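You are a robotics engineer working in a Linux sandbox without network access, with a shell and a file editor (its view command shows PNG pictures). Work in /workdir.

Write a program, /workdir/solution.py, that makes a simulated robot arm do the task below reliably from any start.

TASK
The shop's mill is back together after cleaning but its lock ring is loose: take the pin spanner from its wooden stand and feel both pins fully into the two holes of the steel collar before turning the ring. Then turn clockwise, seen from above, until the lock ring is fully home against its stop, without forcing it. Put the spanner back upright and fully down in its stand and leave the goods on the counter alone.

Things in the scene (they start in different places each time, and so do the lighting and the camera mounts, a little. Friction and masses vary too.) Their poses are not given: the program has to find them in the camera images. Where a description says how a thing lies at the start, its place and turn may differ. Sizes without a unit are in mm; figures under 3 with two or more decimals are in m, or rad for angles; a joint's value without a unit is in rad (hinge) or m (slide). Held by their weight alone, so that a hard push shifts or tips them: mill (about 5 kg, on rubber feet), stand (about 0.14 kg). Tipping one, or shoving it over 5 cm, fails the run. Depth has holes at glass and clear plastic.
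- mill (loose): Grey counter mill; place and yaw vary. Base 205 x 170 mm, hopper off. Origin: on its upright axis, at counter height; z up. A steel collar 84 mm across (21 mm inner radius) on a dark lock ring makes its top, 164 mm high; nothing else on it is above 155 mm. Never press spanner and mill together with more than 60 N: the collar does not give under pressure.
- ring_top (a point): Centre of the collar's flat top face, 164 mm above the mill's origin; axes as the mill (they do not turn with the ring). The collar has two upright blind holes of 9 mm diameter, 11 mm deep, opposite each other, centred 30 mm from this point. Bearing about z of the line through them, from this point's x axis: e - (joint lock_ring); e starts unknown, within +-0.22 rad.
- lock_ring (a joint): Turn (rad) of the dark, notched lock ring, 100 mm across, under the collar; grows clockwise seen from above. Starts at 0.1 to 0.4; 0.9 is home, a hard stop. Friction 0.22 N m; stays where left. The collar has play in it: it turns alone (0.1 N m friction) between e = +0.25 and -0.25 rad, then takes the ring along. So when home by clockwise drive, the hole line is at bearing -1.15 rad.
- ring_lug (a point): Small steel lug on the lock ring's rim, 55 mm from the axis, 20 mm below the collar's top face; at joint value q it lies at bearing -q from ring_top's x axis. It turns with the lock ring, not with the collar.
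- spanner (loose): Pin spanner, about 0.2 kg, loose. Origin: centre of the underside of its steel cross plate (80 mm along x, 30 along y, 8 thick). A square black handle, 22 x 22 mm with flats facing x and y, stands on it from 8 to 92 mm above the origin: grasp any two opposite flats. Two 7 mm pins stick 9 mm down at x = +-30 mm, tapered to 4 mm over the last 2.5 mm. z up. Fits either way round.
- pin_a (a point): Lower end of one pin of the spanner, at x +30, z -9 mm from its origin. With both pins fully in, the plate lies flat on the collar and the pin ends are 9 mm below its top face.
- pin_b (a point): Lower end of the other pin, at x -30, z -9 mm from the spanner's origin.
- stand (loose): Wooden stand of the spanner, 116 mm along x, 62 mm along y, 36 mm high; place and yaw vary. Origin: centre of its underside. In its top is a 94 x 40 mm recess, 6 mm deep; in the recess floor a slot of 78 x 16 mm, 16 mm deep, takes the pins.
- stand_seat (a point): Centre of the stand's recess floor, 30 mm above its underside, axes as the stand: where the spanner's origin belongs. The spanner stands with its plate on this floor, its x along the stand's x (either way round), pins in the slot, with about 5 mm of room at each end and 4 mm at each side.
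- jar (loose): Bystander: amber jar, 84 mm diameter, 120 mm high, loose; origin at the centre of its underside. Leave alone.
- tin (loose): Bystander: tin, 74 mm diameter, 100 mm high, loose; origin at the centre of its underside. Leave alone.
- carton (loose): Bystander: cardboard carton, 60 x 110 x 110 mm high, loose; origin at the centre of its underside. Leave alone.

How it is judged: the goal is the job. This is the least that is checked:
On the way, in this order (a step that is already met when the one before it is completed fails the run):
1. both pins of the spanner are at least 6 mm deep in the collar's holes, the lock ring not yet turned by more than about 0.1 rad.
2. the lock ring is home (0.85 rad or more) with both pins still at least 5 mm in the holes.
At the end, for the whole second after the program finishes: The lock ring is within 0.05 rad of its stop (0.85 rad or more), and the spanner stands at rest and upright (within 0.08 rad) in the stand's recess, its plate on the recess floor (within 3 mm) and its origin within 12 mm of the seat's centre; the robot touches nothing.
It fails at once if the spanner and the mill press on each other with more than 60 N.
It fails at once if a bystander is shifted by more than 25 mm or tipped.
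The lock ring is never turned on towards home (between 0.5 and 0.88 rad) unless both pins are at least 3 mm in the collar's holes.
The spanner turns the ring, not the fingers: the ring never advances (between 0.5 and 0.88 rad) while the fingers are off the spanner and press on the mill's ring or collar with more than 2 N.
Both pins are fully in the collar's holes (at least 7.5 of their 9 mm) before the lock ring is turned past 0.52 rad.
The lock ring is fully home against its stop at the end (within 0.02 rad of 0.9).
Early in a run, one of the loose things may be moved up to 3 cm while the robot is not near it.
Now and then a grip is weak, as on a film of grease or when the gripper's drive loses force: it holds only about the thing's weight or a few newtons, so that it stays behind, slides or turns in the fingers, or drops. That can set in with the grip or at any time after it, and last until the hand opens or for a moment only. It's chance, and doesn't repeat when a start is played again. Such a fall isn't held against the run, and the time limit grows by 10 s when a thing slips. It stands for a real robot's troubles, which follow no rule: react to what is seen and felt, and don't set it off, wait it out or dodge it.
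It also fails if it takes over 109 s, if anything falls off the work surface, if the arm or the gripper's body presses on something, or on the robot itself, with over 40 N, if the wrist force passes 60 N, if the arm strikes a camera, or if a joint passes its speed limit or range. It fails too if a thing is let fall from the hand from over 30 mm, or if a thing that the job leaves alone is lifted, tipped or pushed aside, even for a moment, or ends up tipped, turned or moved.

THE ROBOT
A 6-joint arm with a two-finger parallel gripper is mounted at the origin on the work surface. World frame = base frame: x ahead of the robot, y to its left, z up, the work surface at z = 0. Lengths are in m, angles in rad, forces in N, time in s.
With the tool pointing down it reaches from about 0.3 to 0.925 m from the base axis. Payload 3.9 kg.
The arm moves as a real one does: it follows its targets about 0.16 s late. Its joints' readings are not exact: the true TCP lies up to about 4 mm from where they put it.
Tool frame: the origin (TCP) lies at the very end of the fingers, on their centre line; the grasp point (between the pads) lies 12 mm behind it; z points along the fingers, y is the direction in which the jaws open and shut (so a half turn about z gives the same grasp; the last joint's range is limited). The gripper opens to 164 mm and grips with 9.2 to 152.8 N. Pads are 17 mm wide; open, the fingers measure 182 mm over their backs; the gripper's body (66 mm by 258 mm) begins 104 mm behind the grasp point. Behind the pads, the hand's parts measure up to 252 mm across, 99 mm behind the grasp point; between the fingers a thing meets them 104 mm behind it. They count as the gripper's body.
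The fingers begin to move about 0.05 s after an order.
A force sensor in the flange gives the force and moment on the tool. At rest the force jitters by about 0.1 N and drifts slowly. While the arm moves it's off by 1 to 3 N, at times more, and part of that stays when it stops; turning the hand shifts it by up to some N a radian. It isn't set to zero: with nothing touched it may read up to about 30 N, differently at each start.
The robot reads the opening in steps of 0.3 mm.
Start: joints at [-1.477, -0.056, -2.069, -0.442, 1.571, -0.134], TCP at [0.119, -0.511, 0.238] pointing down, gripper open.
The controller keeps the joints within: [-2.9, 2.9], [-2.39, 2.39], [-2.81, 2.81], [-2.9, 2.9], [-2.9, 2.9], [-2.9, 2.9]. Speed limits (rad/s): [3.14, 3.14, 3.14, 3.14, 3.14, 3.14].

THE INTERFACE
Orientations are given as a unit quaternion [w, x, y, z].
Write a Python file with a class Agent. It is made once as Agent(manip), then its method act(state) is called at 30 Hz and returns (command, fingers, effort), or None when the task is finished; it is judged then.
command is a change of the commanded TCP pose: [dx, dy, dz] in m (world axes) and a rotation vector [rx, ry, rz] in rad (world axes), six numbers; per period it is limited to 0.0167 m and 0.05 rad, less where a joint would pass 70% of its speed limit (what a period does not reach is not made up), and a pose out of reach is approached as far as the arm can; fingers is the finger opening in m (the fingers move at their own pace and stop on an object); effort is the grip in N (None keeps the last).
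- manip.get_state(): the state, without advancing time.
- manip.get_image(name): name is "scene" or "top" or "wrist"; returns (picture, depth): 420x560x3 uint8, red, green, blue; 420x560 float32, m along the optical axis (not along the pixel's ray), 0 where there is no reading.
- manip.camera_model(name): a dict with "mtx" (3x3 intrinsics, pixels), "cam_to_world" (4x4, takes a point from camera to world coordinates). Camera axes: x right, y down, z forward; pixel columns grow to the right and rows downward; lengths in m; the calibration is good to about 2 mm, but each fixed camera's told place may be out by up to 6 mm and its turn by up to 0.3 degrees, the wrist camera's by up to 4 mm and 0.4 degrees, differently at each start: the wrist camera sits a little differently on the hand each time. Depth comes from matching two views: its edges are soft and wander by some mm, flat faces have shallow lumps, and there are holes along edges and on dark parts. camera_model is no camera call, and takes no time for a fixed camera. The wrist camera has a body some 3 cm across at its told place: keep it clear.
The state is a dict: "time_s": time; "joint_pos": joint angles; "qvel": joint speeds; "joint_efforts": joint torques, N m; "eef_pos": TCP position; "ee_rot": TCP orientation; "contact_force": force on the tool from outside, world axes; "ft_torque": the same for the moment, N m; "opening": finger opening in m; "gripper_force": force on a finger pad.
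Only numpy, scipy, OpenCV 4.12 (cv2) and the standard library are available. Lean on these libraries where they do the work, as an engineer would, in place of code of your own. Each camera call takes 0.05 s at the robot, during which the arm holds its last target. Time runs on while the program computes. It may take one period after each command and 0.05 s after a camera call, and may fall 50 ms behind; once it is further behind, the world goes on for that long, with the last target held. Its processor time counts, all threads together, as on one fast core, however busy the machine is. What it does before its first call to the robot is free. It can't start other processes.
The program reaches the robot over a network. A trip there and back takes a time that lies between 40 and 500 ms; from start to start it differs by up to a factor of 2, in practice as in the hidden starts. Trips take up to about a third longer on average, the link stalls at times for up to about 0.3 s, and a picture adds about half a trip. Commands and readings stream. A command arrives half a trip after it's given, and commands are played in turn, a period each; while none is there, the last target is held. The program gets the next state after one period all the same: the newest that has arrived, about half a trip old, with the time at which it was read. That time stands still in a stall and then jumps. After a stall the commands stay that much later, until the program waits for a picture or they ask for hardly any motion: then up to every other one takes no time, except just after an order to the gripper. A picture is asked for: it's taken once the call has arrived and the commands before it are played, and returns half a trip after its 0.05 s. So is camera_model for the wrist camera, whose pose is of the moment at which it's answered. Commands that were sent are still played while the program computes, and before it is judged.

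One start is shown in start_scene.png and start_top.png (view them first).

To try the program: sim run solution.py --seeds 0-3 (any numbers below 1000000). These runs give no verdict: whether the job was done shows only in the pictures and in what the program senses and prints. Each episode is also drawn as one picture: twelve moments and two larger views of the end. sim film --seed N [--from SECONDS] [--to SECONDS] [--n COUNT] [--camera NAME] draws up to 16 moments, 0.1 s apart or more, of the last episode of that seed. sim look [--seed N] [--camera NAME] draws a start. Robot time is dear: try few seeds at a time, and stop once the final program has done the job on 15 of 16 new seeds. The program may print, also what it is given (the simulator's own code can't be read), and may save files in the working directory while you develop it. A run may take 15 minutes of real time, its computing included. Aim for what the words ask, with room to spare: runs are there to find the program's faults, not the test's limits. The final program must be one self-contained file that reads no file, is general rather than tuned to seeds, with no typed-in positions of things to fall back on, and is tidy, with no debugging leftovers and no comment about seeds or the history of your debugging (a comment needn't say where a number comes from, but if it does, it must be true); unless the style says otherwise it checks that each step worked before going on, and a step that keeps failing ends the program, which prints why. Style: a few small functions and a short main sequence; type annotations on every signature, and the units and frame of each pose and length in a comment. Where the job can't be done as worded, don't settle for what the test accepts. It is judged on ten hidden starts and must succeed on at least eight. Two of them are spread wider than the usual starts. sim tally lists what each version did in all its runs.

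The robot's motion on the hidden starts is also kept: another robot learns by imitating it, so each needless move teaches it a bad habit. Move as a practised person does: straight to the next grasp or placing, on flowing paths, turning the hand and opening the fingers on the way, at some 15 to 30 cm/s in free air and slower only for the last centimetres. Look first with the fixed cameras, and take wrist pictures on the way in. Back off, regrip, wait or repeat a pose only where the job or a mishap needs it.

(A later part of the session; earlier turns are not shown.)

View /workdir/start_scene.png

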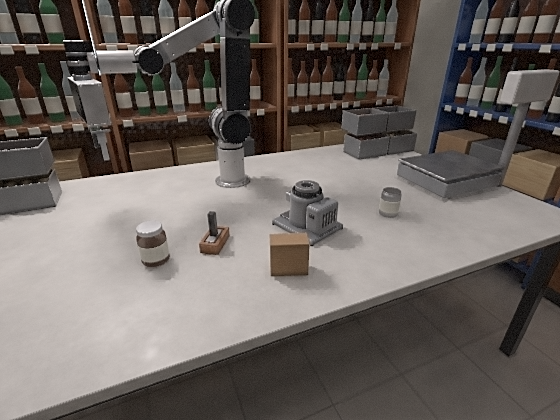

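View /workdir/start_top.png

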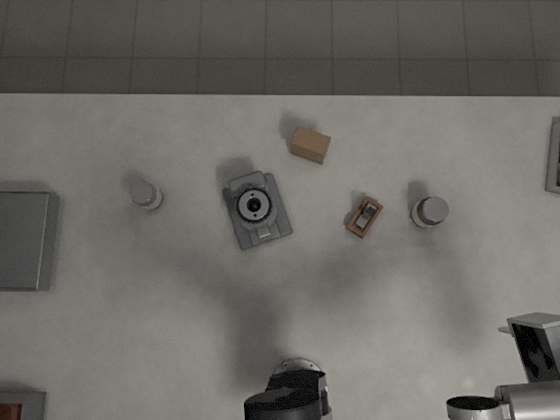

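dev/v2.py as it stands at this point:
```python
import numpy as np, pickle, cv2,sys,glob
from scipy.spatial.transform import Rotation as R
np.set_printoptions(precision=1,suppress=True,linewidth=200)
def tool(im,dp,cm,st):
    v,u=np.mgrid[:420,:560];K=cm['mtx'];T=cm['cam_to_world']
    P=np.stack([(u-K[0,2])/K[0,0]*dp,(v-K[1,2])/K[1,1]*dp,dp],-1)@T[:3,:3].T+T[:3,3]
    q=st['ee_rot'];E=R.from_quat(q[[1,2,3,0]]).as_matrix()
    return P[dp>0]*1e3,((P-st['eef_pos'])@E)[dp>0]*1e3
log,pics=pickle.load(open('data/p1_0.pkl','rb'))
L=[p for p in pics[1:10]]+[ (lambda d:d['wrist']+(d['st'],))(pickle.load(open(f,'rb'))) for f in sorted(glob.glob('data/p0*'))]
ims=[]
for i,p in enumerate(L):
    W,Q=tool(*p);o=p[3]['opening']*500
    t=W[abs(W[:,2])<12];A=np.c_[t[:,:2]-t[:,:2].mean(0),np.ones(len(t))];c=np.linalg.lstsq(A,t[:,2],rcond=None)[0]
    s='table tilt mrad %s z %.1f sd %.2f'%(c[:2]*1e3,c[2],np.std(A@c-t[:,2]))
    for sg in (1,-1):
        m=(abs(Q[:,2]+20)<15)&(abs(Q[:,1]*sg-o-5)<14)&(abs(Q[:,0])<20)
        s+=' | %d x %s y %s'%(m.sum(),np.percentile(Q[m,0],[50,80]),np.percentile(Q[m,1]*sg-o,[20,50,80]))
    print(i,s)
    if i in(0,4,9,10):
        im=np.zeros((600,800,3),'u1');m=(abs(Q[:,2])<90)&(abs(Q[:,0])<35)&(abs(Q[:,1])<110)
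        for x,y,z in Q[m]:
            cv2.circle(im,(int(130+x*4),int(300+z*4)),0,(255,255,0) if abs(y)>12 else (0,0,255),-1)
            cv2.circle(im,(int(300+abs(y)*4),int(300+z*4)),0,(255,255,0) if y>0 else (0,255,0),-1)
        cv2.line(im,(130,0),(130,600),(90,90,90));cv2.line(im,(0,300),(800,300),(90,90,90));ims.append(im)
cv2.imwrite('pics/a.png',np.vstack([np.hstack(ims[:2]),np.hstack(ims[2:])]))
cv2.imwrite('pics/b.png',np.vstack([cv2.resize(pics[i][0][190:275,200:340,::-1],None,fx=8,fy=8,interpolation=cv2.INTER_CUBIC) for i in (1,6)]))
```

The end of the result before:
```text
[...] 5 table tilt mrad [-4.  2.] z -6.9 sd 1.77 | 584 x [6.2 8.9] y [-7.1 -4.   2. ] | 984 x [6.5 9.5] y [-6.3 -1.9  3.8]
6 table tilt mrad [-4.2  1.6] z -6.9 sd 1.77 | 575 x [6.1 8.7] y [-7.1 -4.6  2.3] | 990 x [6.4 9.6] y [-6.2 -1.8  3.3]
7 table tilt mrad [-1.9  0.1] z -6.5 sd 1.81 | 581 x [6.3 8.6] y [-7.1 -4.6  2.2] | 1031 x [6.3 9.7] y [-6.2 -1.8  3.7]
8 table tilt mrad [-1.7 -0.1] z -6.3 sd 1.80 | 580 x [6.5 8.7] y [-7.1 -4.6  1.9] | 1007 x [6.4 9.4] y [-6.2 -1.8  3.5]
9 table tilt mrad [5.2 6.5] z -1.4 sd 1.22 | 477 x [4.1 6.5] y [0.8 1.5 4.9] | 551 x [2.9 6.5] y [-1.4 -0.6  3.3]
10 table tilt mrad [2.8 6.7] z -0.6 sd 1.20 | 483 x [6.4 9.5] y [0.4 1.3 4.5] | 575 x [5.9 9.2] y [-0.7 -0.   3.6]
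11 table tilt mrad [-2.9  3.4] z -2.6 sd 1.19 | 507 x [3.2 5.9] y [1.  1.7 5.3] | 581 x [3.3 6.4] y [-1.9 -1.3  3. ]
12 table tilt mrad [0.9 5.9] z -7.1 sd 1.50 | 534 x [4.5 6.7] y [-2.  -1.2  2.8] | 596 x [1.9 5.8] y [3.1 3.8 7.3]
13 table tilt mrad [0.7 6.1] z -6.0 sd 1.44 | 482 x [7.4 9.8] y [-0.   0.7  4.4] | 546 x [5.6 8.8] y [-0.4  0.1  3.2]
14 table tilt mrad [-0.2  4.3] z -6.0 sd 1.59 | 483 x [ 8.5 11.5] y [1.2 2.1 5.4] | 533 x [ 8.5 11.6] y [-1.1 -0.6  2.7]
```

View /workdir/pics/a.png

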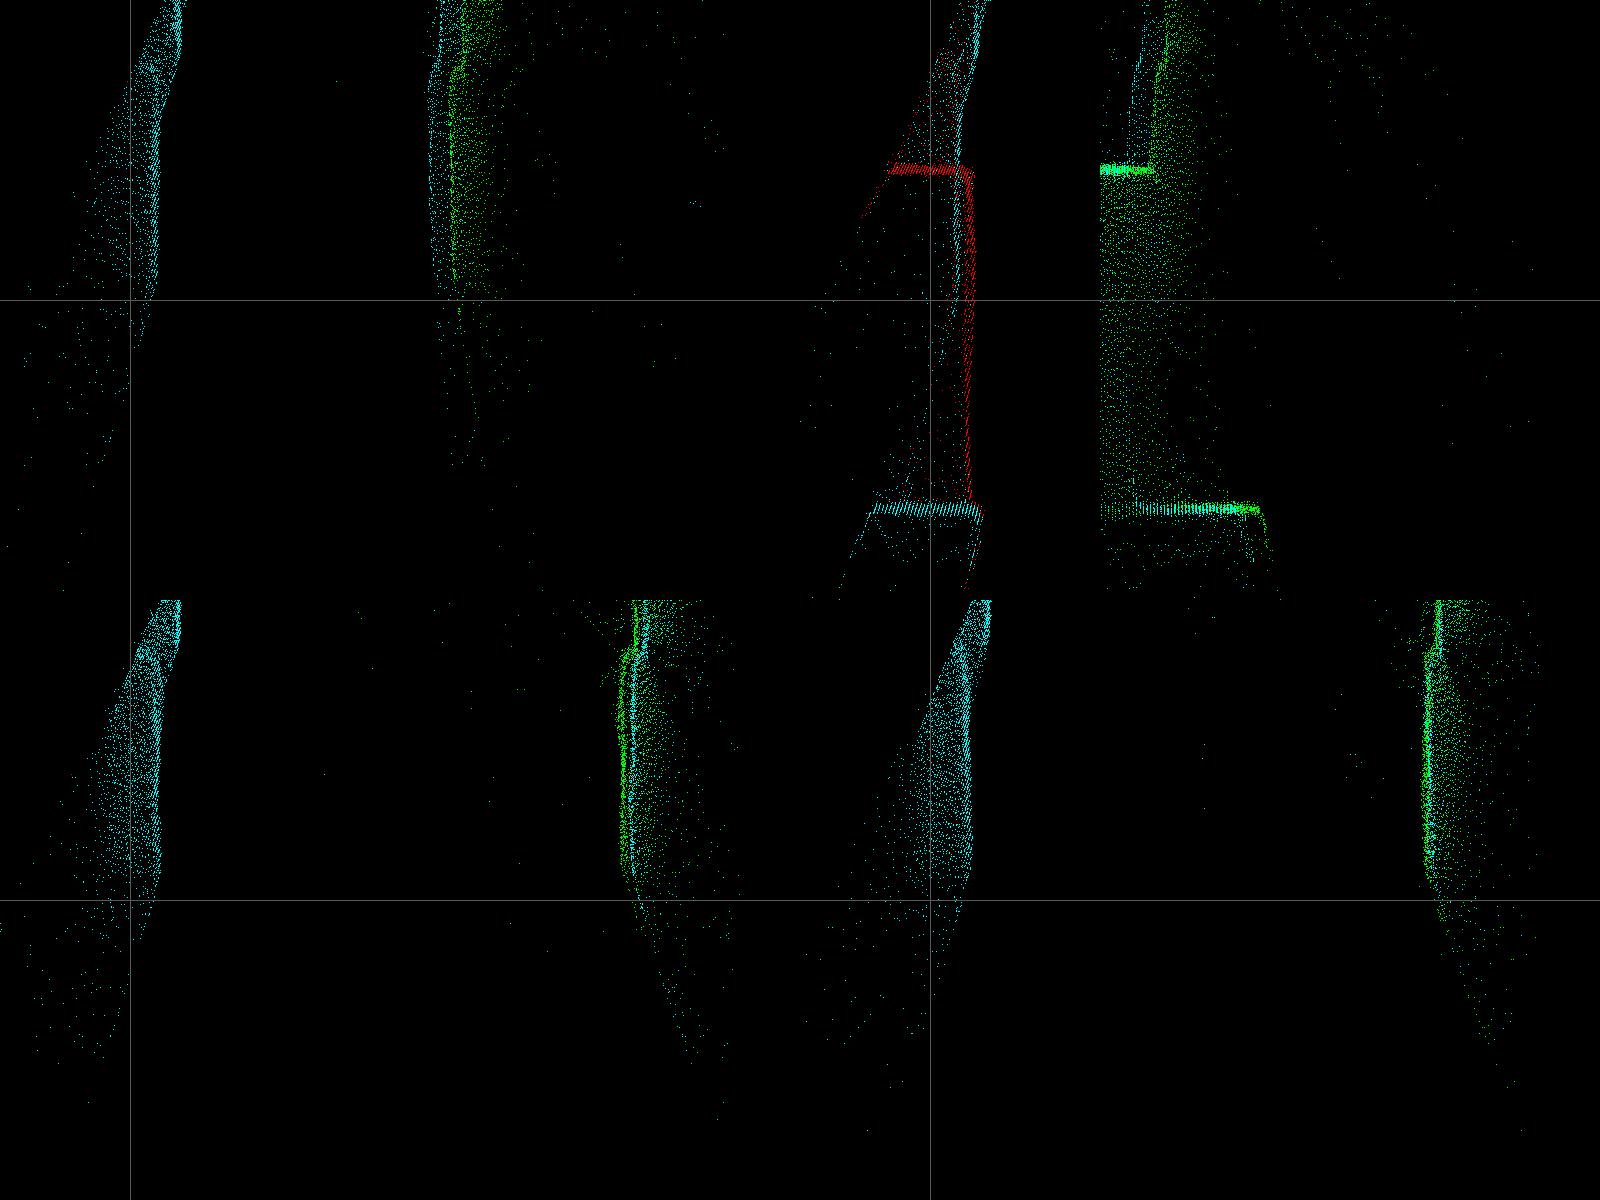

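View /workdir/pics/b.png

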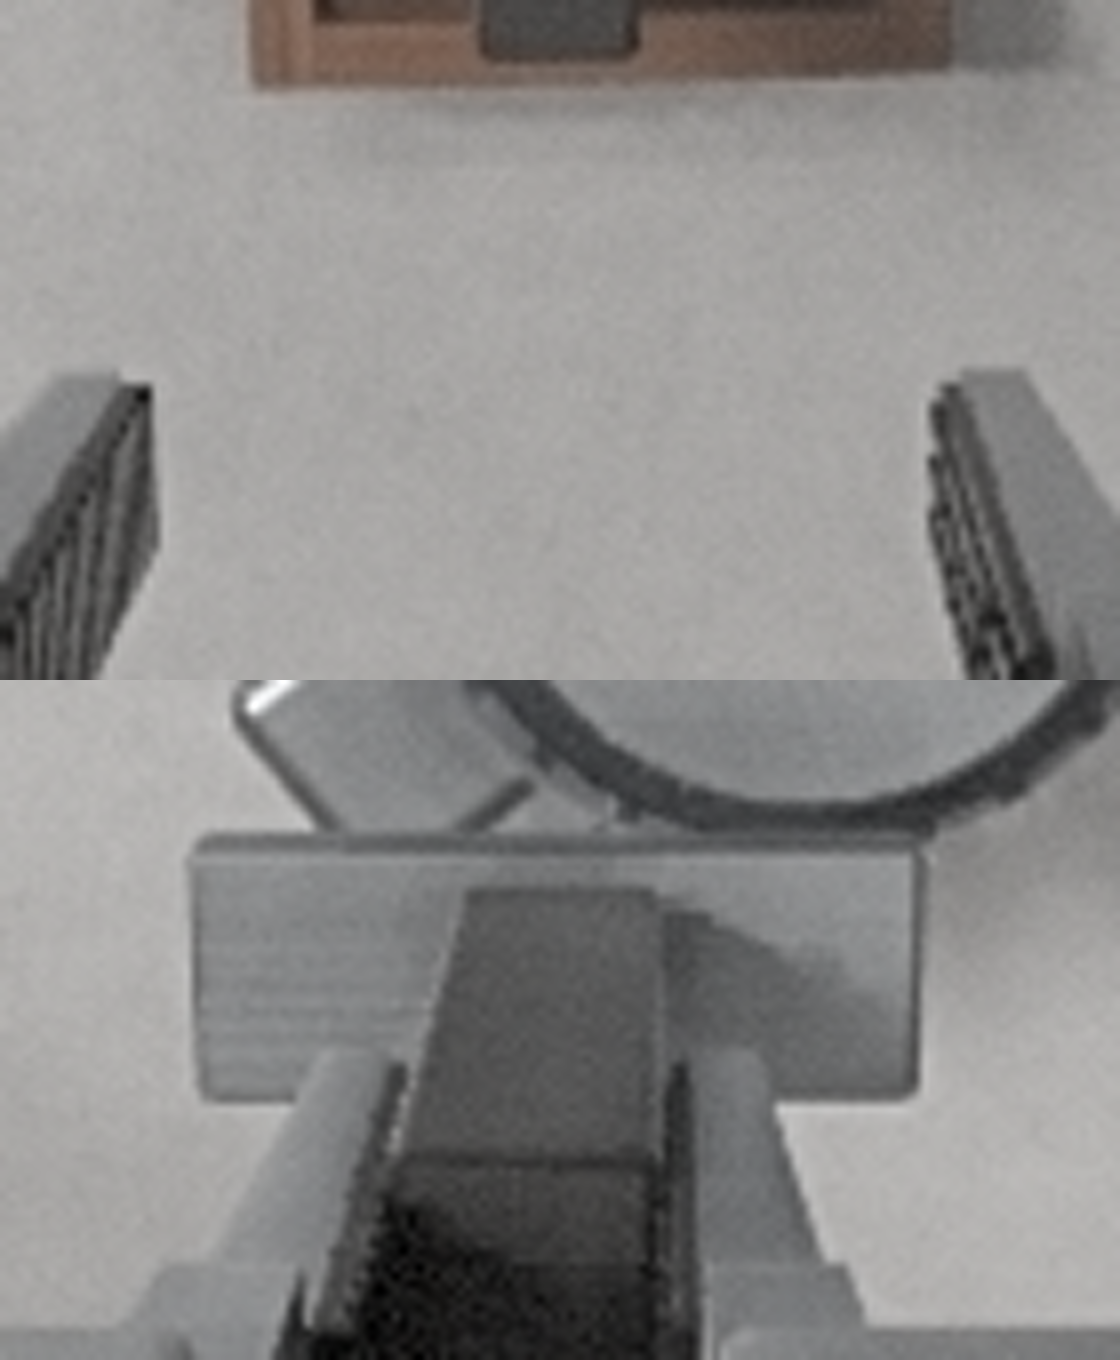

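```bash
cd /workdir; cat > solution.py <<'E'
"""Tighten the mill's lock ring with the pin spanner, then put the spanner back in its stand.

Units are m, rad, N and s. Points are in the world frame unless a comment says otherwise.
A pose is [x, y, z, yaw, pitch]: the TCP in the world, and the turn of the hand frame.
The hand frame lies at the TCP, x towards the wrist camera, y along the jaws, z up the fingers;
it is turned by yaw about the world's z, then by pitch about its own y.
"""
from collections import deque
from dataclasses import dataclass
from typing import Any, Callable, Generator, NamedTuple, Optional

import cv2
import numpy as np
from scipy import ndimage
from scipy.interpolate import BSpline
from scipy.spatial.transform import Rotation

Array = np.ndarray
Motion = Generator[Array, None, Any]  # yields one TCP command per period

DT = 1 / 30
UP = np.array([0.0, 0.0, 1.0])
TOOL_IN_HAND = Rotation.from_euler("x", np.pi)

# The things: heights above the counter, or lengths in the spanner's frame (m).
COLLAR_Z, HOLE_OFFSET, HOLE_RADIUS = 0.164, 0.030, 0.0045
STAND_Z, STAND_SIZE, RECESS_DEPTH = 0.036, (0.116, 0.062), 0.006
HANDLE_TOP, HANDLE_WIDTH, PLATE_TOP, PIN_LENGTH = 0.092, 0.022, 0.008, 0.009
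HOME_BEARING = -1.15  # rad, hole line from the mill's x axis when the ring is home

# The hand and its motion.
PAD_WIDTH, OPENING = 0.017, 0.060  # m
GRIP_FORCE, PRESS_FORCE = 100.0, 7.0  # N
GRIP_HEIGHT = 0.045  # m, TCP above the spanner's origin
WRIST_LIMIT = 2.75  # rad, usable range of the last joint
SPEED, FEEL_SPEED, TURN_SPEED = 0.28, 0.008, 1.2  # m/s, m/s, rad/s
STOP_TORQUE = 0.55  # N m about the collar's axis
TRIES = 5


class Mishap(Exception):
    """A step did not work."""


class Place(NamedTuple):
    point: Array  # m, world
    yaw: float  # rad, world; things look the same after half a turn


class Grip(NamedTuple):
    origin: Array  # m, the spanner's origin in the hand frame
    tilt: float  # rad, the spanner's turn about the hand's y


# ---------------------------------------------------------------- geometry

def hand_rotation(yaw: float, pitch: float = 0.0) -> Rotation:
    return Rotation.from_euler("ZY", [yaw, pitch])


def heading(yaw: float) -> Array:
    return np.array([np.cos(yaw), np.sin(yaw), 0.0])


def nearest(angle: float, to: float, period: float = np.pi) -> float:
    """The equivalent of angle that lies closest to another angle."""
    return float(to + (angle - to + period / 2) % period - period / 2)


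def hand_to_world(state: dict) -> Array:
    """4x4 transform of the hand frame as the robot reads it."""
    frame = np.eye(4)
    frame[:3, :3] = (Rotation.from_quat(np.roll(state["ee_rot"], -1)) * TOOL_IN_HAND).as_matrix()
    frame[:3, 3] = state["eef_pos"]
    return frame


def pose_for(origin: Array, yaw: float, grip: Grip) -> Array:
    """Pose that holds the spanner upright with its origin at a world point."""
    return np.r_[origin - hand_rotation(yaw, -grip.tilt).apply(grip.origin), yaw, -grip.tilt]


def raised(pose: Array, height: float) -> Array:
    return pose + [0.0, 0.0, height, 0.0, 0.0]


# ---------------------------------------------------------------- seeing

class View:
    """One colour and depth picture, with the world point of each pixel (NaN without depth)."""

    def __init__(self, rgb: Array, depth: Array, mtx: Array, cam_to_world: Array) -> None:
        self.mtx, self.cam_to_world = mtx, cam_to_world
        self.grey = cv2.cvtColor(rgb, cv2.COLOR_RGB2GRAY).astype(np.float32)
        red, green, blue = cv2.split(cv2.blur(rgb.astype(np.float32), (3, 3)))
        self.wood = red - blue > 0.12 * (red + green + blue + 30)
        rows, cols = np.indices(depth.shape)
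        rays = np.dstack([cols, rows, np.ones_like(cols)]) @ (cam_to_world[:3, :3] @ np.linalg.inv(mtx)).T
        self.points = cam_to_world[:3, 3] + rays * np.where(depth > 0, depth, np.nan)[..., None]
        z = self.points[..., 2]
        self.height = z - np.median(z[np.abs(z) < 0.025])  # above the counter as seen here

    def near(self, point: Array, radius: float) -> Array:
        """Mask of the pixels within a horizontal distance of a world point."""
        return np.hypot(self.points[..., 0] - point[0], self.points[..., 1] - point[1]) < radius

    def local(self, frame: Array) -> Array:
        """All points, N x 3, in a frame given by its 4x4 transform to the world."""
        return (self.points.reshape(-1, 3) - frame[:3, 3]) @ frame[:3, :3]

    def plan(self, image: Array, centre: Array, half: int, step: float) -> Array:
        """Resample an image on the level plane through centre: columns along x, rows along y."""
        grid = np.c_[step * np.eye(3)[:, :2], centre - [half * step, half * step, 0] - self.cam_to_world[:3, 3]]
        return cv2.warpPerspective(image, self.mtx @ self.cam_to_world[:3, :3].T @ grid, (2 * half + 1,) * 2,
                                   flags=cv2.INTER_LINEAR | cv2.WARP_INVERSE_MAP)


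def rectangle(points: Array) -> tuple[Place, Array]:
    """Smallest level rectangle around world points: centre, yaw of the long side, and both sides."""
    centre, sides, degrees = cv2.minAreaRect(points[:, :2].astype(np.float32))
    yaw = np.radians(degrees) + (np.pi / 2 if sides[0] < sides[1] else 0.0)
    return Place(np.r_[centre, np.median(points[:, 2])], nearest(yaw, 0.0)), np.sort(sides)[::-1]


def find_patch(view: View, mask: Array, size: tuple[float, float], slack: float, name: str) -> Place:
    """The patch of a mask whose outline is closest to a given length and width."""
    labels, _ = ndimage.label(cv2.dilate(mask.astype(np.uint8), np.ones((3, 3))))
    labels *= mask
    patches = [rectangle(view.points[labels == i]) for i in np.flatnonzero(np.bincount(labels.ravel()) > 25) if i]
    errors = [np.abs(sides - size).max() for _, sides in patches]
    if not patches or min(errors) > slack:
        raise Mishap(f"the {name} is not to be seen")
    return patches[int(np.argmin(errors))][0]


def find_stand(view: View, where: Array) -> Place:
    """Centre of the stand's recess floor, sought within a mask."""
    rim = where & view.wood & (np.abs(view.height - STAND_Z) < 0.012)
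    stand = find_patch(view, rim, STAND_SIZE, 0.02, "stand")
    rim_z = np.percentile(view.points[rim & view.near(stand.point, 0.07), 2], 70)
    return Place(np.r_[stand.point[:2], rim_z - RECESS_DEPTH], stand.yaw)


def find_collar(view: View, where: Array) -> Array:
    """Centre of the collar's top face, sought within a mask as a bright ring between dark parts."""
    top = where & (np.abs(view.height - COLLAR_Z) < 0.012)
    centre = find_patch(view, top, (0.09, 0.08), 0.04, "mill's collar").point
    centre[2] = np.percentile(view.points[top & view.near(centre, 0.04), 2], 65)
    radius = np.hypot(*np.mgrid[-48:49, -48:49])  # mm
    ring = np.where(radius > 48, 0.0, np.where((radius > 21) & (radius < 42), 1.0, -1.0)).astype(np.float32)
    grey = view.plan(view.grey, centre, 78, 0.001)
    hidden = view.plan((view.height > COLLAR_Z + 0.02).astype(np.float32), centre, 78, 0.001) > 0
    match = cv2.matchTemplate(np.where(hidden, 0, grey - grey[48:109, 48:109].mean()), ring, cv2.TM_CCORR)
    return centre + np.r_[np.subtract(cv2.minMaxLoc(match)[3], 30) * 0.001, 0.0]


def hole_bearing(view: View, centre: Array) -> float:
    """Yaw of the darkest pair of opposite spots on the collar's hole circle."""
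    grey = cv2.GaussianBlur(view.plan(view.grey, centre, 45, 0.001), (0, 0), 2)
    angles = np.arange(360) * np.pi / 180
    around = ndimage.map_coordinates(grey, 45 + 1000 * HOLE_OFFSET * np.array([np.sin(angles), np.cos(angles)]))
    return float(angles[np.argmin(around[:180] + around[180:])])


def find_holes(view: View, centre: Array) -> Place:
    """Midpoint and yaw of the line through the two holes, from a close view."""
    step, half = 0.00025, 30
    disc = (np.hypot(*np.mgrid[-22:23, -22:23]) * step > HOLE_RADIUS).astype(np.float32)
    arm, holes = HOLE_OFFSET * heading(hole_bearing(view, centre)), []
    for guess in (centre + arm, centre - arm):
        match = cv2.matchTemplate(view.plan(view.grey, guess, half, step), disc, cv2.TM_CCOEFF_NORMED)
        _, score, _, spot = cv2.minMaxLoc(match)
        if score < 0.6:
            raise Mishap("a hole of the collar is not to be seen")
        holes.append(guess + np.r_[np.subtract(spot, half - 22) * step, 0.0])
    line = holes[0] - holes[1]
    print("holes", np.linalg.norm(line), score, np.mean(holes, axis=0) - centre)
    if abs(np.linalg.norm(line) - 2 * HOLE_OFFSET) > 0.003:
        raise Mishap("the holes seen are not the collar's")
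    return Place(np.mean(holes, axis=0), float(np.arctan2(line[1], line[0])))


def mill_yaw(view: View, centre: Array) -> float:
    """Rough yaw of the mill: the long direction of its tall body."""
    tall = view.near(centre, 0.13) & (view.height > 0.07) & (view.height < COLLAR_Z + 0.015)
    labels, _ = ndimage.label(tall)
    body = labels == np.bincount(labels[tall & view.near(centre, 0.045)]).argmax()
    axis = np.linalg.eigh(np.cov(view.points[body][:, :2].T))[1][:, -1]
    return nearest(np.arctan2(axis[1], axis[0]), 0.0)


def refine_mill_yaw(view: View, centre: Array, rough: float) -> float:
    """Yaw of the mill from the straight edges of its base and housing in a close view."""
    body = view.near(centre, 0.15) & ~view.near(centre, 0.06) & (view.height > 0.012) & (view.height < 0.15)
    grey = view.plan(view.grey, centre, 200, 0.00075).astype(np.uint8)
    mask = view.plan(cv2.dilate(body.astype(np.uint8), np.ones((5, 5))), centre, 200, 0.00075)
    ends = cv2.createLineSegmentDetector().detect(grey)[0].reshape(-1, 2, 2)
    middle = ends.mean(axis=1).astype(int).clip(0, 400)
    lines = (ends[:, 1] - ends[:, 0])[mask[middle[:, 1], middle[:, 0]] > 0]
    turns = np.array([nearest(np.arctan2(y, x), rough, np.pi / 2) for x, y in lines])
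    weight = (lines ** 2).sum(axis=1) * (np.abs(turns - rough) < 0.35)
    agree = np.abs(turns[:, None] - turns) < 0.025
    best = agree[np.argmax(agree @ weight)]
    return float(np.average(turns[best], weights=weight[best]))


def find_upright_spanner(view: View, floor: Array) -> Place:
    """Origin and yaw of the spanner where it stands on a floor near a world point."""
    z = view.points[..., 2]
    top = view.near(floor, 0.06) & (np.abs(z - floor[2] - HANDLE_TOP) < 0.012)
    if top.sum() < 50:
        raise Mishap("the spanner is not where it should stand")
    top &= np.abs(z - np.percentile(z[top], 80)) < 0.003
    origin = find_patch(view, top, (HANDLE_WIDTH, HANDLE_WIDTH), 0.008, "spanner's handle").point - HANDLE_TOP * UP
    plate = view.near(origin, 0.046) & ~view.wood & (np.abs(z - origin[2] - PLATE_TOP) < 0.004)
    if plate.sum() < 200:
        raise Mishap("the spanner does not stand upright")
    return Place(origin, rectangle(view.points[plate])[0].yaw)


def camera_offset(points: Array, opening: float) -> Array:
    """Error of the wrist camera's told place (hand frame), from where it sees the open fingers."""
    x, y, z = points.T
    fingers = (np.abs(z - 0.025) < 0.015) & (np.abs(x) < 0.02) & (np.abs(np.abs(y) - opening / 2 - 0.005) < 0.014)
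    pads = np.percentile(y[fingers & (y > 0)], 20), np.percentile(y[fingers & (y < 0)], 80)
    return np.array([np.percentile(x[fingers], 80) - PAD_WIDTH / 2, np.mean(pads), 0.0])


def measure_grip(points: Array) -> Grip:
    """How the spanner sits between the jaws, from the points of a wrist view (hand frame)."""
    x, y, z = points[(np.abs(points) < [0.09, 0.04, 0.1]).all(axis=1)].T
    face = (np.abs(y) < 0.007) & (z > -0.025) & (z < 0.03)
    slope, front = np.polyfit(z[face], x[face], 1)
    plate = (np.abs(y) > 0.024) & (np.abs(y) < 0.036) & (z < 0) & (np.abs(x - front + 0.011) < 0.008)
    plate_z = np.median(z[plate])
    print("grip", slope, front, plate_z, np.std(z[plate]), face.sum(), plate.sum())
    return Grip(np.array([np.median(x[face]) - HANDLE_WIDTH / 2, 0.0, plate_z - PLATE_TOP]), 0.0)


# ---------------------------------------------------------------- moving

class Robot:
    """Streams commands to the arm and keeps its target pose."""

    def __init__(self, manip: Any) -> None:
        self.manip = manip
        self.state = manip.get_state()
        self.recent = deque([self.state], maxlen=4)
        joints = self.state["joint_pos"]
        self.pose = np.r_[self.state["eef_pos"], joints[0] - joints[5], 0.0]
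        self.fingers = OPENING
        self.holding = False
        camera = manip.camera_model("wrist")
        self.mtx = camera["mtx"]
        self.cam_to_hand = np.linalg.inv(hand_to_world(self.state)) @ camera["cam_to_world"]

    def update(self, state: dict) -> None:
        self.state = state
        self.recent.append(state)

    def wrench(self) -> Array:
        """Smoothed force (N, world) and moment about the vertical (N m), not zeroed."""
        return np.mean([np.r_[s["contact_force"], s["ft_torque"][2]] for s in self.recent], axis=0)

    def stalled(self) -> bool:
        return self.recent[-1]["time_s"] == self.recent[-3]["time_s"]

    def step(self, pose: Array) -> Motion:
        """One period towards a pose."""
        turn = hand_rotation(*pose[3:]) * hand_rotation(*self.pose[3:]).inv()
        command = np.r_[pose[:3] - self.pose[:3], turn.as_rotvec()]
        self.pose = pose.copy()
        yield command
        if self.holding and self.state["opening"] < HANDLE_WIDTH - 0.005:
            self.holding = False
            raise Mishap("the spanner slipped out of the fingers")

    def wait_until(self, done: Callable[[], bool], timeout: float) -> Motion:
        for _ in range(round(timeout / DT)):
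            yield from self.step(self.pose)
            if done():
                return True
        return False

    def glide(self, *poses: Array, speed: float = SPEED, end_speed: float = 0.0) -> Motion:
        """Follow one smooth curve to the last pose, rounding the poses before it."""
        control = np.array([self.pose, *poses])
        degree = min(2, len(poses))
        knots = np.r_[[0] * degree, np.linspace(0, 1, len(control) - degree + 1), [1] * degree]
        path = BSpline(knots, control, degree)(np.linspace(0, 1, 300))
        steps = np.diff(path, axis=0)
        lengths = np.maximum(np.linalg.norm(steps[:, :3], axis=1),
                             np.linalg.norm(steps[:, 3:], axis=1) * speed / TURN_SPEED)
        along = np.r_[0, np.cumsum(lengths + 1e-9)]
        done, pace, acceleration = 0.0, 0.0, 0.6  # m, m/s, m/s^2
        while done < along[-1]:
            braking = np.sqrt(end_speed ** 2 + acceleration * (along[-1] - done))
            pace = min(speed, pace + acceleration * DT, braking)
            done += pace * DT
            yield from self.step(np.array([np.interp(done, along, axis) for axis in path.T]))

    def fixed_view(self, name: str) -> View:
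        camera = self.manip.camera_model(name)
        return View(*self.manip.get_image(name), camera["mtx"], camera["cam_to_world"])

    def wrist_view(self) -> Motion:
        """Take a wrist picture as soon as the arm has come to rest."""
        yield from self.wait_until(lambda: np.linalg.norm(self.state["eef_pos"] - self.pose[:3]) < 0.004, 1.0)
        rgb, depth = self.manip.get_image("wrist")
        self.update(self.manip.get_state())
        return View(rgb, depth, self.mtx, hand_to_world(self.state) @ self.cam_to_hand)

    def in_hand(self, view: View) -> Array:
        """The points of a wrist view in the hand frame."""
        return view.local(view.cam_to_world @ np.linalg.inv(self.cam_to_hand))

    def set_down(self, seat: Array) -> Motion:
        """Feel down to a seat pose, giving way sideways, until the spanner bears on something."""
        yield from self.wait_until(lambda: self.state["eef_pos"][2] < self.pose[2] + 0.004, 1.0)
        zero = self.wrench()
        for _ in range(round(6.0 / DT)):
            force = (self.wrench() - zero)[:3]
            if force[2] > PRESS_FORCE:
                return
            if self.pose[2] < seat[2] - 0.007:
                break
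            free = self.pose[2] > seat[2] and force[2] < 0.4 * PRESS_FORCE
            aside = 0.0005 * (force[:2] - force[:2].clip(-1.5, 1.5))  # m/s
            velocity = np.r_[aside, -FEEL_SPEED if free else -FEEL_SPEED / 3, 0.0, 0.0]
            yield from self.step(self.pose + velocity * DT * (not self.stalled()))
        raise Mishap("the spanner found no support")


def arch(start: Array, goal: Array, height: float) -> list[Array]:
    """Poses to round on the way between two poses: up to a TCP height and clear of the robot's base."""
    middle = (start + goal) / 2
    middle[:2] *= max(1.0, 0.42 / np.linalg.norm(middle[:2]))
    middle[2] = height
    return [np.r_[start[:2], height, start[3:]], middle, goal]


def view_pose(point: Array, yaw: float, height: float, back: float) -> Array:
    """Pose a height above a world point, set back so that the hand does not hide the point."""
    return np.r_[point + height * UP - back * heading(yaw), yaw, 0.0]


def last_joint(point: Array, yaw: float) -> float:
    return float(np.arctan2(point[1], point[0]) - yaw)


# ---------------------------------------------------------------- the job

@dataclass
class Scene:
    seat: Place  # the stand's recess floor; yaw is the hand's yaw there
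    collar: Place  # the collar's top; yaw is the hand's yaw with the pins over the holes
    mill_yaw: float


def survey(robot: Robot) -> Scene:
    view = robot.fixed_view("top")
    reach = view.near(np.zeros(3), 0.85) & ~view.near(np.zeros(3), 0.22)
    stand, centre = find_stand(view, reach), find_collar(view, reach)
    yaw, bearing = mill_yaw(view, centre), hole_bearing(view, centre)
    print("survey", stand, centre, yaw, nearest(bearing, yaw) - yaw)
    options = []
    for side in (-np.pi / 2, np.pi / 2):
        at_stand, at_mill = stand.yaw + side, nearest(bearing, yaw - 0.25) + side
        joints = [last_joint(stand.point, at_stand), last_joint(centre, at_mill),
                  last_joint(centre, yaw + HOME_BEARING + side)]
        cost = 100 * max(0.0, np.abs(joints).max() - WRIST_LIMIT) - heading(at_mill) @ (centre - stand.point)
        options.append((cost, Scene(Place(stand.point, at_stand), Place(centre, at_mill), yaw)))
    return min(options, key=lambda option: option[0])[1]


def fetch(robot: Robot, scene: Scene) -> Motion:
    look = view_pose(*scene.seat, 0.15, 0.01)
    yield from robot.glide(*arch(robot.pose, look, 0.25)[1:])
    view = yield from robot.wrist_view()
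    offset = camera_offset(robot.in_hand(view), robot.state["opening"])
    robot.cam_to_hand[:3, 3] -= offset
    stand = find_stand(view, view.near(scene.seat.point, 0.13))
    spanner = find_upright_spanner(view, stand.point)
    print("fetch", offset, stand, spanner)
    shift = hand_rotation(robot.pose[3]).apply(offset)
    scene.seat = Place(stand.point - shift, nearest(stand.yaw + np.pi / 2, scene.seat.yaw))
    grasp = np.r_[spanner.point - shift + GRIP_HEIGHT * UP, nearest(spanner.yaw + np.pi / 2, scene.seat.yaw), 0.0]
    yield from robot.glide(raised(grasp, 0.08), raised(grasp, 0.05), grasp)
    yield from robot.wait_until(lambda: robot.state["eef_pos"][2] < grasp[2] + 0.012, 1.0)
    robot.fingers = 0.0
    yield from robot.wait_until(lambda: robot.state["gripper_force"] > 0.6 * GRIP_FORCE, 1.5)
    robot.holding = True


def insert(robot: Robot, scene: Scene) -> Motion:
    look = view_pose(*scene.collar, 0.115, 0.045)
    yield from robot.glide(*arch(robot.pose, look, look[2]))
    view = yield from robot.wrist_view()
    grip = measure_grip(robot.in_hand(view))
    holes = find_holes(view, find_collar(view, view.near(scene.collar.point, 0.11)))
    scene.mill_yaw = refine_mill_yaw(view, holes.point, scene.mill_yaw)
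    scene.collar = Place(holes.point, nearest(holes.yaw + np.pi / 2, scene.collar.yaw))
    print("insert", grip, scene)
    seat = pose_for(*scene.collar, grip)
    yield from robot.glide(raised(seat, 0.04), raised(seat, PIN_LENGTH + 0.002), end_speed=FEEL_SPEED)
    yield from robot.set_down(seat)
    view = yield from robot.wrist_view()
    print("seated", robot.state["eef_pos"] - seat[:3], measure_grip(robot.in_hand(view)))
    if robot.state["eef_pos"][2] > seat[2] + 0.003:
        raise Mishap("the pins missed the holes")
    return grip


def tighten(robot: Robot, scene: Scene, grip: Grip) -> Motion:
    home = nearest(scene.mill_yaw + HOME_BEARING + np.pi / 2, robot.pose[3] - 0.7)
    yaw, rate, zero = robot.pose[3], 0.0, robot.wrench()
    axis = robot.pose[:3] + hand_rotation(*robot.pose[3:]).apply(grip.origin)
    while (load := robot.wrench() - zero)[3] < STOP_TORQUE:
        if yaw < home - 0.25:
            raise Mishap("the ring's stop was not felt")
        rate = min(rate + 2.0 * DT, np.clip(2.5 * (yaw - home), 0.08, 0.7))
        yaw -= rate * DT * (not robot.stalled())
        axis[:2] += 0.0004 * DT * (load[:2] - load[:2].clip(-4, 4))
        yield from robot.step(pose_for(axis, yaw, grip))
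    print("turned", yaw - home, robot.state["time_s"])
    yield from robot.glide(pose_for(axis, yaw + 0.07, grip))


def put_back(robot: Robot, scene: Scene) -> Motion:
    look = view_pose(*scene.seat, 0.17, 0.04)
    height = robot.pose[2] + 0.06
    way = arch(robot.pose, np.r_[look[:2], height, look[3:]], height)
    yield from robot.glide(*way, look)
    view = yield from robot.wrist_view()
    grip = measure_grip(robot.in_hand(view))
    stand = find_stand(view, view.near(scene.seat.point, 0.13))
    print("put", grip, stand, scene.seat)
    scene.seat = Place(stand.point, nearest(stand.yaw + np.pi / 2, scene.seat.yaw))
    seat = pose_for(*scene.seat, grip)
    yield from robot.glide(raised(seat, 0.06), raised(seat, 0.03), raised(seat, 0.008), end_speed=FEEL_SPEED)
    yield from robot.set_down(seat)
    print("placed", robot.state["eef_pos"] - seat[:3])
    robot.holding, robot.fingers = False, OPENING
    yield from robot.wait_until(lambda: robot.state["opening"] > HANDLE_WIDTH + 0.006, 1.0)
    yield from robot.glide(raised(robot.pose, 0.09))
    view = yield from robot.wrist_view()
    stand = find_stand(view, view.near(scene.seat.point, 0.13))
    print("final", stand, find_upright_spanner(view, stand.point))


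def job(robot: Robot) -> Motion:
    scene = survey(robot)
    yield from fetch(robot, scene)
    grip = yield from insert(robot, scene)
    yield from tighten(robot, scene, grip)
    yield from put_back(robot, scene)


class Agent:
    def __init__(self, manip: Any) -> None:
        self.robot = Robot(manip)
        self.sequence = job(self.robot)

    def act(self, state: dict) -> Optional[tuple[Array, float, float]]:
        self.robot.update(state)
        try:
            return next(self.sequence), self.robot.fingers, GRIP_FORCE
        except StopIteration:
            return None
        except Mishap as reason:
            print(f"Stopped: {reason}")
            return None
E
cat > dev/tail.py <<'E'


# ---- development logging
import pickle as _pk, os as _os, traceback as _tb, uuid as _uu
np.set_printoptions(precision=4, suppress=True, linewidth=200)
_Agent, _View = Agent, View
_pics = []
_vi = View.__init__
def _init(s, *a):
    _vi(s, *a); _pics.append((*[np.array(x) for x in a], dict(_cur[0].robot.state), _cur[0].robot.cam_to_hand.copy()))
View.__init__ = _init
_cur = []
class Agent(_Agent):
    def __init__(s, m):
        _cur[:] = [s]; _pics.clear(); s.log = []; super().__init__(m)
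    def act(s, st):
        try: r = super().act(st)
        except Exception: print(_tb.format_exc()); r = None
        s.log.append((st, s.robot.pose.copy(), s.robot.fingers))
        if r is None:
            n = 'r_' + _uu.uuid4().hex[:4]; _pk.dump((s.log, _pics), open(f'/workdir/data/{n}.pkl', 'wb')); print('LOG', n)
        return r
E
cat > dev/go.sh <<'E'
cd /workdir; cat solution.py dev/tail.py $2 > dev/logged.py; sim run dev/logged.py --seeds $1
E
cat > dev/t0.py <<'E'
import sys,glob,pickle;sys.path.insert(0,'/workdir')
from solution import *
np.set_printoptions(precision=4,suppress=True)
class Fake:
    def __init__(s,v):s.v=v
    def fixed_view(s,n):return s.v
for f in sorted(glob.glob('data/p0*')):
    im,dp,cm=pickle.load(open(f,'rb'))['top'];print(survey(Fake(View(im,dp,cm['mtx'],cm['cam_to_world']))))
log,pics=pickle.load(open('data/p1_0.pkl','rb'))
V=[View(im,dp,cm['mtx'],cm['cam_to_world']) for im,dp,cm,st in pics]
for i in(1,2):
    v=V[i];s=find_stand(v,v.height<1);print(s,find_upright_spanner(v,s.point))
print(find_stand(V[5],v.height<1))
for i in (5,6,7,8):print(measure_grip(V[i].local(hand_to_world(pics[i][3]))))
for i in (6,):
    v=V[i];c=find_collar(v,v.height<1);print(c,find_holes(v,c),refine_mill_yaw(v,c,.4))
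E
python3 dev/t0.py
```

```text
survey Place(point=array([ 0.5715, -0.1489,  0.0274]), yaw=0.2824879549903483) [0.5027 0.2641 0.162 ] -0.4032792653567867 -0.2599458504010581
Scene(seat=Place(point=array([ 0.5715, -0.1489,  0.0274]), yaw=1.8532842817852448), collar=Place(point=array([0.5027, 0.2641, 0.162 ]), yaw=0.9075712110370517), mill_yaw=-0.4032792653567867)
Traceback (most recent call last):
  File "/workdir/dev/t0.py", line 8, in <module>
    im,dp,cm=pickle.load(open(f,'rb'))['top'];print(survey(Fake(View(im,dp,cm['mtx'],cm['cam_to_world']))))
                                                    ~~~~~~^^^^^^^^^^^^^^^^^^^^^^^^^^^^^^^^^^^^^^^^^^^^^^^^
  File "/workdir/solution.py", line 363, in survey
    stand, centre = find_stand(view, reach), find_collar(view, reach)
                    ~~~~~~~~~~^^^^^^^^^^^^^
  File "/workdir/solution.py", line 139, in find_stand
    stand = find_patch(view, rim, STAND_SIZE, 0.02, "stand")
  File "/workdir/solution.py", line 132, in find_patch
    raise Mishap(f"the {name} is not to be seen")
solution.Mishap: the stand is not to be seen
```

```bash
cd /workdir; cat > dev/t1.py <<'E'
import sys,glob,pickle;sys.path.insert(0,'/workdir')
from solution import *
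o=[]
for f in sorted(glob.glob('data/p0*')):
    im,dp,cm=pickle.load(open(f,'rb'))['top'];v=View(im,dp,cm['mtx'],cm['cam_to_world'])
    m=v.wood&(abs(v.height-.03)<.01)&v.near([.5,0],.35);r,c=np.median(np.argwhere(m),0).astype(int);s=np.s_[r-30:r+30,c-30:c+30]
    f=cv2.blur(im.astype('f4'),(3,3));w=(f[...,0]-f[...,2])/(f.sum(-1)+30)
    print(np.nanmedian(v.points[...,2]-v.height),np.median(w[m]),np.median(w[abs(v.height)<.005]))
    j=lambda a:cv2.applyColorMap(np.clip(np.nan_to_num(a)*255,0,255).astype('u1'),cv2.COLORMAP_JET)
    o.append(cv2.resize(np.vstack([im[s][...,::-1],j(v.height[s]/.06),j(w[s]/.3),j((v.wood&(abs(v.height-.036)<.012))[s]*1.)]),None,fx=4,fy=4,interpolation=0))
cv2.imwrite('pics/a.png',np.hstack(o))
E
python3 dev/t1.py
```

View /workdir/pics/a.png

```text
-0.0010292311607982274 0.13195565 0.022158278
0.007311354343116028 0.12626657 0.02078005
0.003013173497182775 0.1320001 0.011473949
-0.0039576539515877585 0.12738526 0.013573335
0.0014357774030049342 0.12641965 0.020724013
-0.0037427456759574484 0.12730414 0.013162011
```

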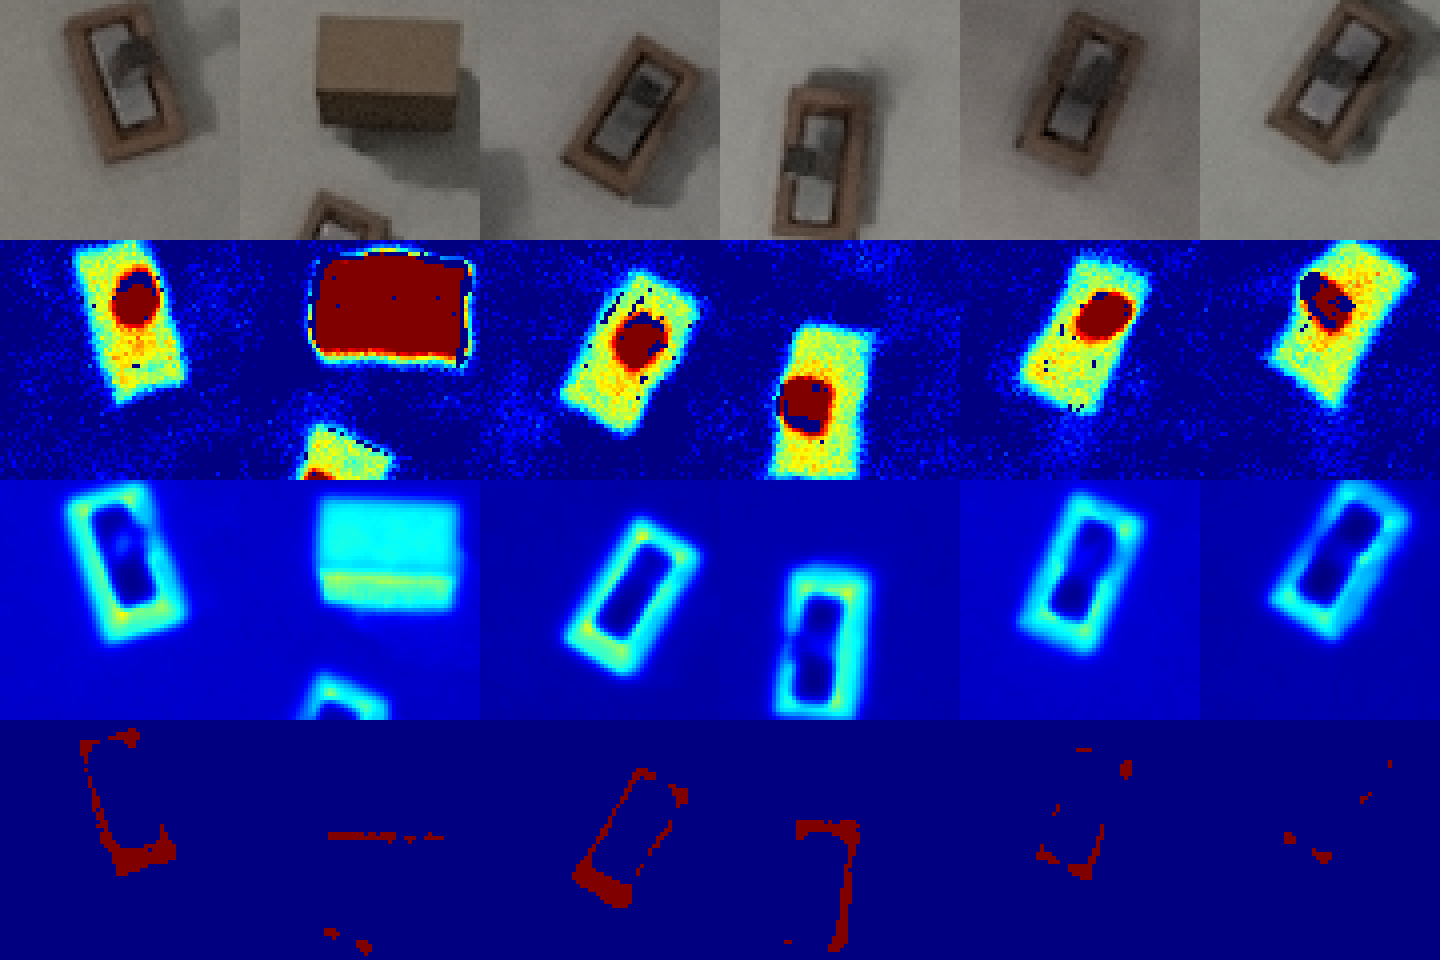

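```bash
cd /workdir; python3 - <<'E'
s=open('solution.py').read()
s=s.replace('''        red, green, blue = cv2.split(cv2.blur(rgb.astype(np.float32), (3, 3)))
        self.wood = red - blue > 0.12 * (red + green + blue + 30)
''','')
s=s.replace('''        self.height = z - np.median(z[np.abs(z) < 0.025])  # above the counter as seen here
''','''        counter = np.abs(z) < 0.025
        self.height = z - np.median(z[counter])  # above the counter as seen here
        red, green, blue = cv2.split(cv2.blur(rgb.astype(np.float32), (3, 3)))
        warmth = (red - blue) / (red + green + blue + 30)
        self.wood = warmth > np.median(warmth[counter]) + 0.045
''')
open('solution.py','w').write(s)
E
time python3 dev/t0.py
```

```text
survey Place(point=array([ 0.5744, -0.153 ,  0.0276]), yaw=0.23657444194138) [0.5027 0.2641 0.162 ] -0.4032792653567867 -0.2599458504010581
Scene(seat=Place(point=array([ 0.5744, -0.153 ,  0.0276]), yaw=1.8073707687362766), collar=Place(point=array([0.5027, 0.2641, 0.162 ]), yaw=0.9075712110370517), mill_yaw=-0.4032792653567867)
survey Place(point=array([0.5611, 0.0898, 0.0362]), yaw=-0.4196019355565408) [ 0.4102 -0.1337  0.1695] 0.051318640595511944 -0.36547790595449126
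Scene(seat=Place(point=array([0.5611, 0.0898, 0.0362]), yaw=-1.9903982623514374), collar=Place(point=array([ 0.4102, -0.1337,  0.1695]), yaw=-1.8849555921538759), mill_yaw=0.051318640595511944)
survey Place(point=array([ 0.5503, -0.0846,  0.032 ]), yaw=-0.5507618868736435) [0.4556 0.1765 0.1654] -0.35870303846240326 -0.26961549225555537
Scene(seat=Place(point=array([ 0.5503, -0.0846,  0.032 ]), yaw=1.020034439921253), collar=Place(point=array([0.4556, 0.1765, 0.1654]), yaw=0.9424777960769379), mill_yaw=-0.35870303846240326)
survey Place(point=array([0.3958, 0.256 , 0.0245]), yaw=-0.1242468511804482) [ 0.4979 -0.0809  0.1602] 0.3352943458979585 -0.17821471321846882
Scene(seat=Place(point=array([0.3958, 0.256 , 0.0245]), yaw=-1.6950431779753448), collar=Place(point=array([ 0.4979, -0.0809,  0.1602]), yaw=-1.413716694115407), mill_yaw=0.3352943458979585)
survey Place(point=array([ 0.5125, -0.2501,  0.0293]), yaw=-0.4585945420779094) [0.5193 0.2256 0.1635] -0.2954756691389049 -0.647002126938033
Scene(seat=Place(point=array([ 0.5125, -0.2501,  0.0293]), yaw=1.1122017847169872), collar=Place(point=array([0.5193, 0.2256, 0.1635]), yaw=0.6283185307179586), mill_yaw=-0.2954756691389049)
survey Place(point=array([0.3958, 0.2083, 0.0244]), yaw=-0.5154459739742121) [ 0.3819 -0.2336  0.1585] -0.2452737281812123 -0.5226711426962929
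Scene(seat=Place(point=array([0.3958, 0.2083, 0.0244]), yaw=-2.0862423007691087), collar=Place(point=array([ 0.3819, -0.2336,  0.1585]), yaw=-2.3387411976724017), mill_yaw=-0.2452737281812123)
Place(point=array([0.3922, 0.2447, 0.0231]), yaw=-0.11115847968714476) Place(point=array([0.3895, 0.2482, 0.0237]), yaw=-0.14828773897281078)
Place(point=array([0.3923, 0.244 , 0.024 ]), yaw=-0.1054878107780386) Place(point=array([0.39  , 0.2475, 0.0247]), yaw=-0.12292019748342486)
Place(point=array([0.3909, 0.247 , 0.0224]), yaw=-0.14124820526340454)
grip -0.017225338525112578 0.009307796253953865 -0.05209630786641651 0.0065323286163739835 506 487
Grip(origin=array([-0.0015,  0.    , -0.0601]), tilt=0.0)
grip -0.026191564018834903 0.009332846558553876 -0.052167211150398594 0.0074948283705743345 500 475
Grip(origin=array([-0.0012,  0.    , -0.0602]), tilt=0.0)
grip -0.025288345810109716 0.009330135097131693 -0.05211011173199121 0.00821866060515018 505 483
Grip(origin=array([-0.0015,  0.    , -0.0601]), tilt=0.0)
grip -0.018324984267888842 0.009674219460367879 -0.05207668544897335 0.009900491319361078 512 518
Grip(origin=array([-0.0013,  0.    , -0.0601]), tilt=0.0)
holes 0.0602469347786081 0.8844855427742004 [-0.0001  0.      0.    ]
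[ 0.521  -0.0986  0.1587] Place(point=array([ 0.5208, -0.0986,  0.1587]), yaw=0.15643049394487404) 0.40096854868580056

real	0m1.440s
user	0m1.930s
sys	0m0.574s
```

```bash
cd /workdir; sed -i 's/^DT = 1 \/ 30/cv2.setNumThreads(1)\n\nDT = 1 \/ 30/' solution.py; bash dev/go.sh 0-2
```

```text
seed 0: ran (15.32 s, 0.23 s of it while the program computed)
  peaks (forces smoothed over 0.04 s; joint_speed as a share of its limit): {'wrist_N': 7.17, 'joint_speed': 0.39}
  printed:
    survey Place(point=array([ 0.5738, -0.147 ,  0.0274]), yaw=0.4091128425766686) [0.5027 0.2641 0.1611] -0.3528834788709485 -0.3103416368868963
    fetch [-0.0013 -0.0014  0.    ] Place(point=array([ 0.5682, -0.1504,  0.0286]), yaw=0.28729602602237736) Place(point=array([ 0.5703, -0.1464,  0.0284]), yaw=0.3025570043329673)
    grip -0.01364416136076294 0.01129351380058325 -0.03742213894770369 0.008406040662491097 494 532
    holes 0.05980053038810426 0.8835406303405762 [-0.0004  0.0003  0.    ]
    insert Grip(origin=array([ 0.0002,  0.    , -0.0454]), tilt=0.0) Scene(seat=Place(point=array([ 0.5664, -0.1498,  0.0286]), yaw=1.8580923528172741), collar=Place(point=array([0.497 , 0.2473, 0.1627]), yaw=0.9225085741239631), mill_yaw=-0.4384009304193775)
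    Stopped: the spanner found no support
    LOG r_5e50
seed 1: ran (25.54 s, 0.57 s of it while the program computed)
  peaks (forces smoothed over 0.04 s; joint_speed as a share of its limit): {'wrist_N': 31.26, 'joint_speed': 0.35}
  printed:
    survey Place(point=array([0.3963, 0.255 , 0.0248]), yaw=-0.1392024980720601) [ 0.4976 -0.0808  0.159 ] 0.3119721668988866 -0.15489253421939697
    fetch [-0.0022  0.0024  0.    ] Place(point=array([0.3993, 0.2488, 0.024 ]), yaw=-0.11041559090106645) Place(point=array([0.3945, 0.2478, 0.0246]), yaw=-0.10943102024606421)
    grip 0.008741644273567334 0.009166493830621333 -0.03646944510521932 0.005695703789630778 489 512
    holes 0.060455609884315184 0.8786338567733765 [-0.0002 -0.0001  0.    ]
    insert Grip(origin=array([-0.0018,  0.    , -0.0445]), tilt=0.0) Scene(seat=Place(point=array([0.3967, 0.2469, 0.024 ]), yaw=-1.681211917695963), collar=Place(point=array([ 0.5239, -0.0993,  0.1583]), yaw=-1.4190948697012047), mill_yaw=0.40383092219006345)
    grip -0.0064598935313106755 0.009414617090755598 -0.036453314556084054 0.004222747812588086 502 515
    seated [ 0.001  -0.0006  0.001 ] Grip(origin=array([-0.0017,  0.    , -0.0445]), tilt=0.0)
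    turned -0.06354068782008415 16.325
    grip -0.013926759977608925 0.009495766662239223 -0.03659531897106342 0.008000763989975254 510 523
    put Grip(origin=array([-0.0017,  0.    , -0.0446]), tilt=0.0) Place(point=array([0.3961, 0.2464, 0.0231]), yaw=-0.11246875494346309) Place(point=array([0.3967, 0.2469, 0.024 ]), yaw=-1.681211917695963)
    placed [ 0.0008 -0.      0.0026]
    final Place(point=array([0.3967, 0.247 , 0.0245]), yaw=-0.10375103027314303) Place(point=array([0.3989, 0.2461, 0.0251]), yaw=-0.12679003686341872)
    LOG r_681f
seed 2: ran (24.07 s, 0.36 s of it while the program computed)
  peaks (forces smoothed over 0.04 s; joint_speed as a share of its limit): {'wrist_N': 24.69, 'joint_speed': 0.46}
  printed:
    survey Place(point=array([ 0.5491, -0.0844,  0.0325]), yaw=-0.527971353213073) [0.4552 0.1767 0.1659] -0.3775794431134374 -0.25073908760452124
    fetch [-0.0021 -0.0013  0.    ] Place(point=array([ 0.5392, -0.0854,  0.0273]), yaw=-0.5423751265477934) Place(point=array([ 0.5415, -0.0845,  0.027 ]), yaw=-0.5157923180739772)
    grip 0.00010969192952183752 0.009630718254866924 -0.0371886024487483 0.0061045107691575385 518 512
    holes 0.059499954061406284 0.8824464082717896 [0.0001 0.0003 0.    ]
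    insert Grip(origin=array([-0.0014,  0.    , -0.0452]), tilt=0.0) Scene(seat=Place(point=array([ 0.5392, -0.083 ,  0.0273]), yaw=1.0284212002471032), collar=Place(point=array([0.4615, 0.1867, 0.1615]), yaw=0.929207107203915), mill_yaw=-0.3729698713826824)
    grip -0.004808195512539539 0.009741555912357472 -0.03701339369472803 0.005284045168580173 508 522
    seated [ 0.0008 -0.0003 -0.0003] Grip(origin=array([-0.0013,  0.    , -0.045 ]), tilt=0.0)
    turned -0.06009677050977513 14.95
    grip 0.001813816933761961 0.009536898468577696 -0.037158510137693064 0.005576141159033636 504 509
    put Grip(origin=array([-0.0015,  0.    , -0.0452]), tilt=0.0) Place(point=array([ 0.5389, -0.0842,  0.0267]), yaw=-0.5387278608559027) Place(point=array([ 0.5392, -0.083 ,  0.0273]), yaw=1.0284212002471032)
    placed [ 0.0008 -0.0006  0.0008]
    final Place(point=array([ 0.5386, -0.084 ,  0.0277]), yaw=-0.5405258274868423) Place(point=array([ 0.541 , -0.0838,  0.0272]), yaw=-0.5580703998531487)
    LOG r_2f6b
seed 0 drawn, picture: /workdir/pics/film_11_0.png
seed 1 drawn, picture: /workdir/pics/film_11_1.png
seed 2 drawn, picture: /workdir/pics/film_11_2.png
3 run
```

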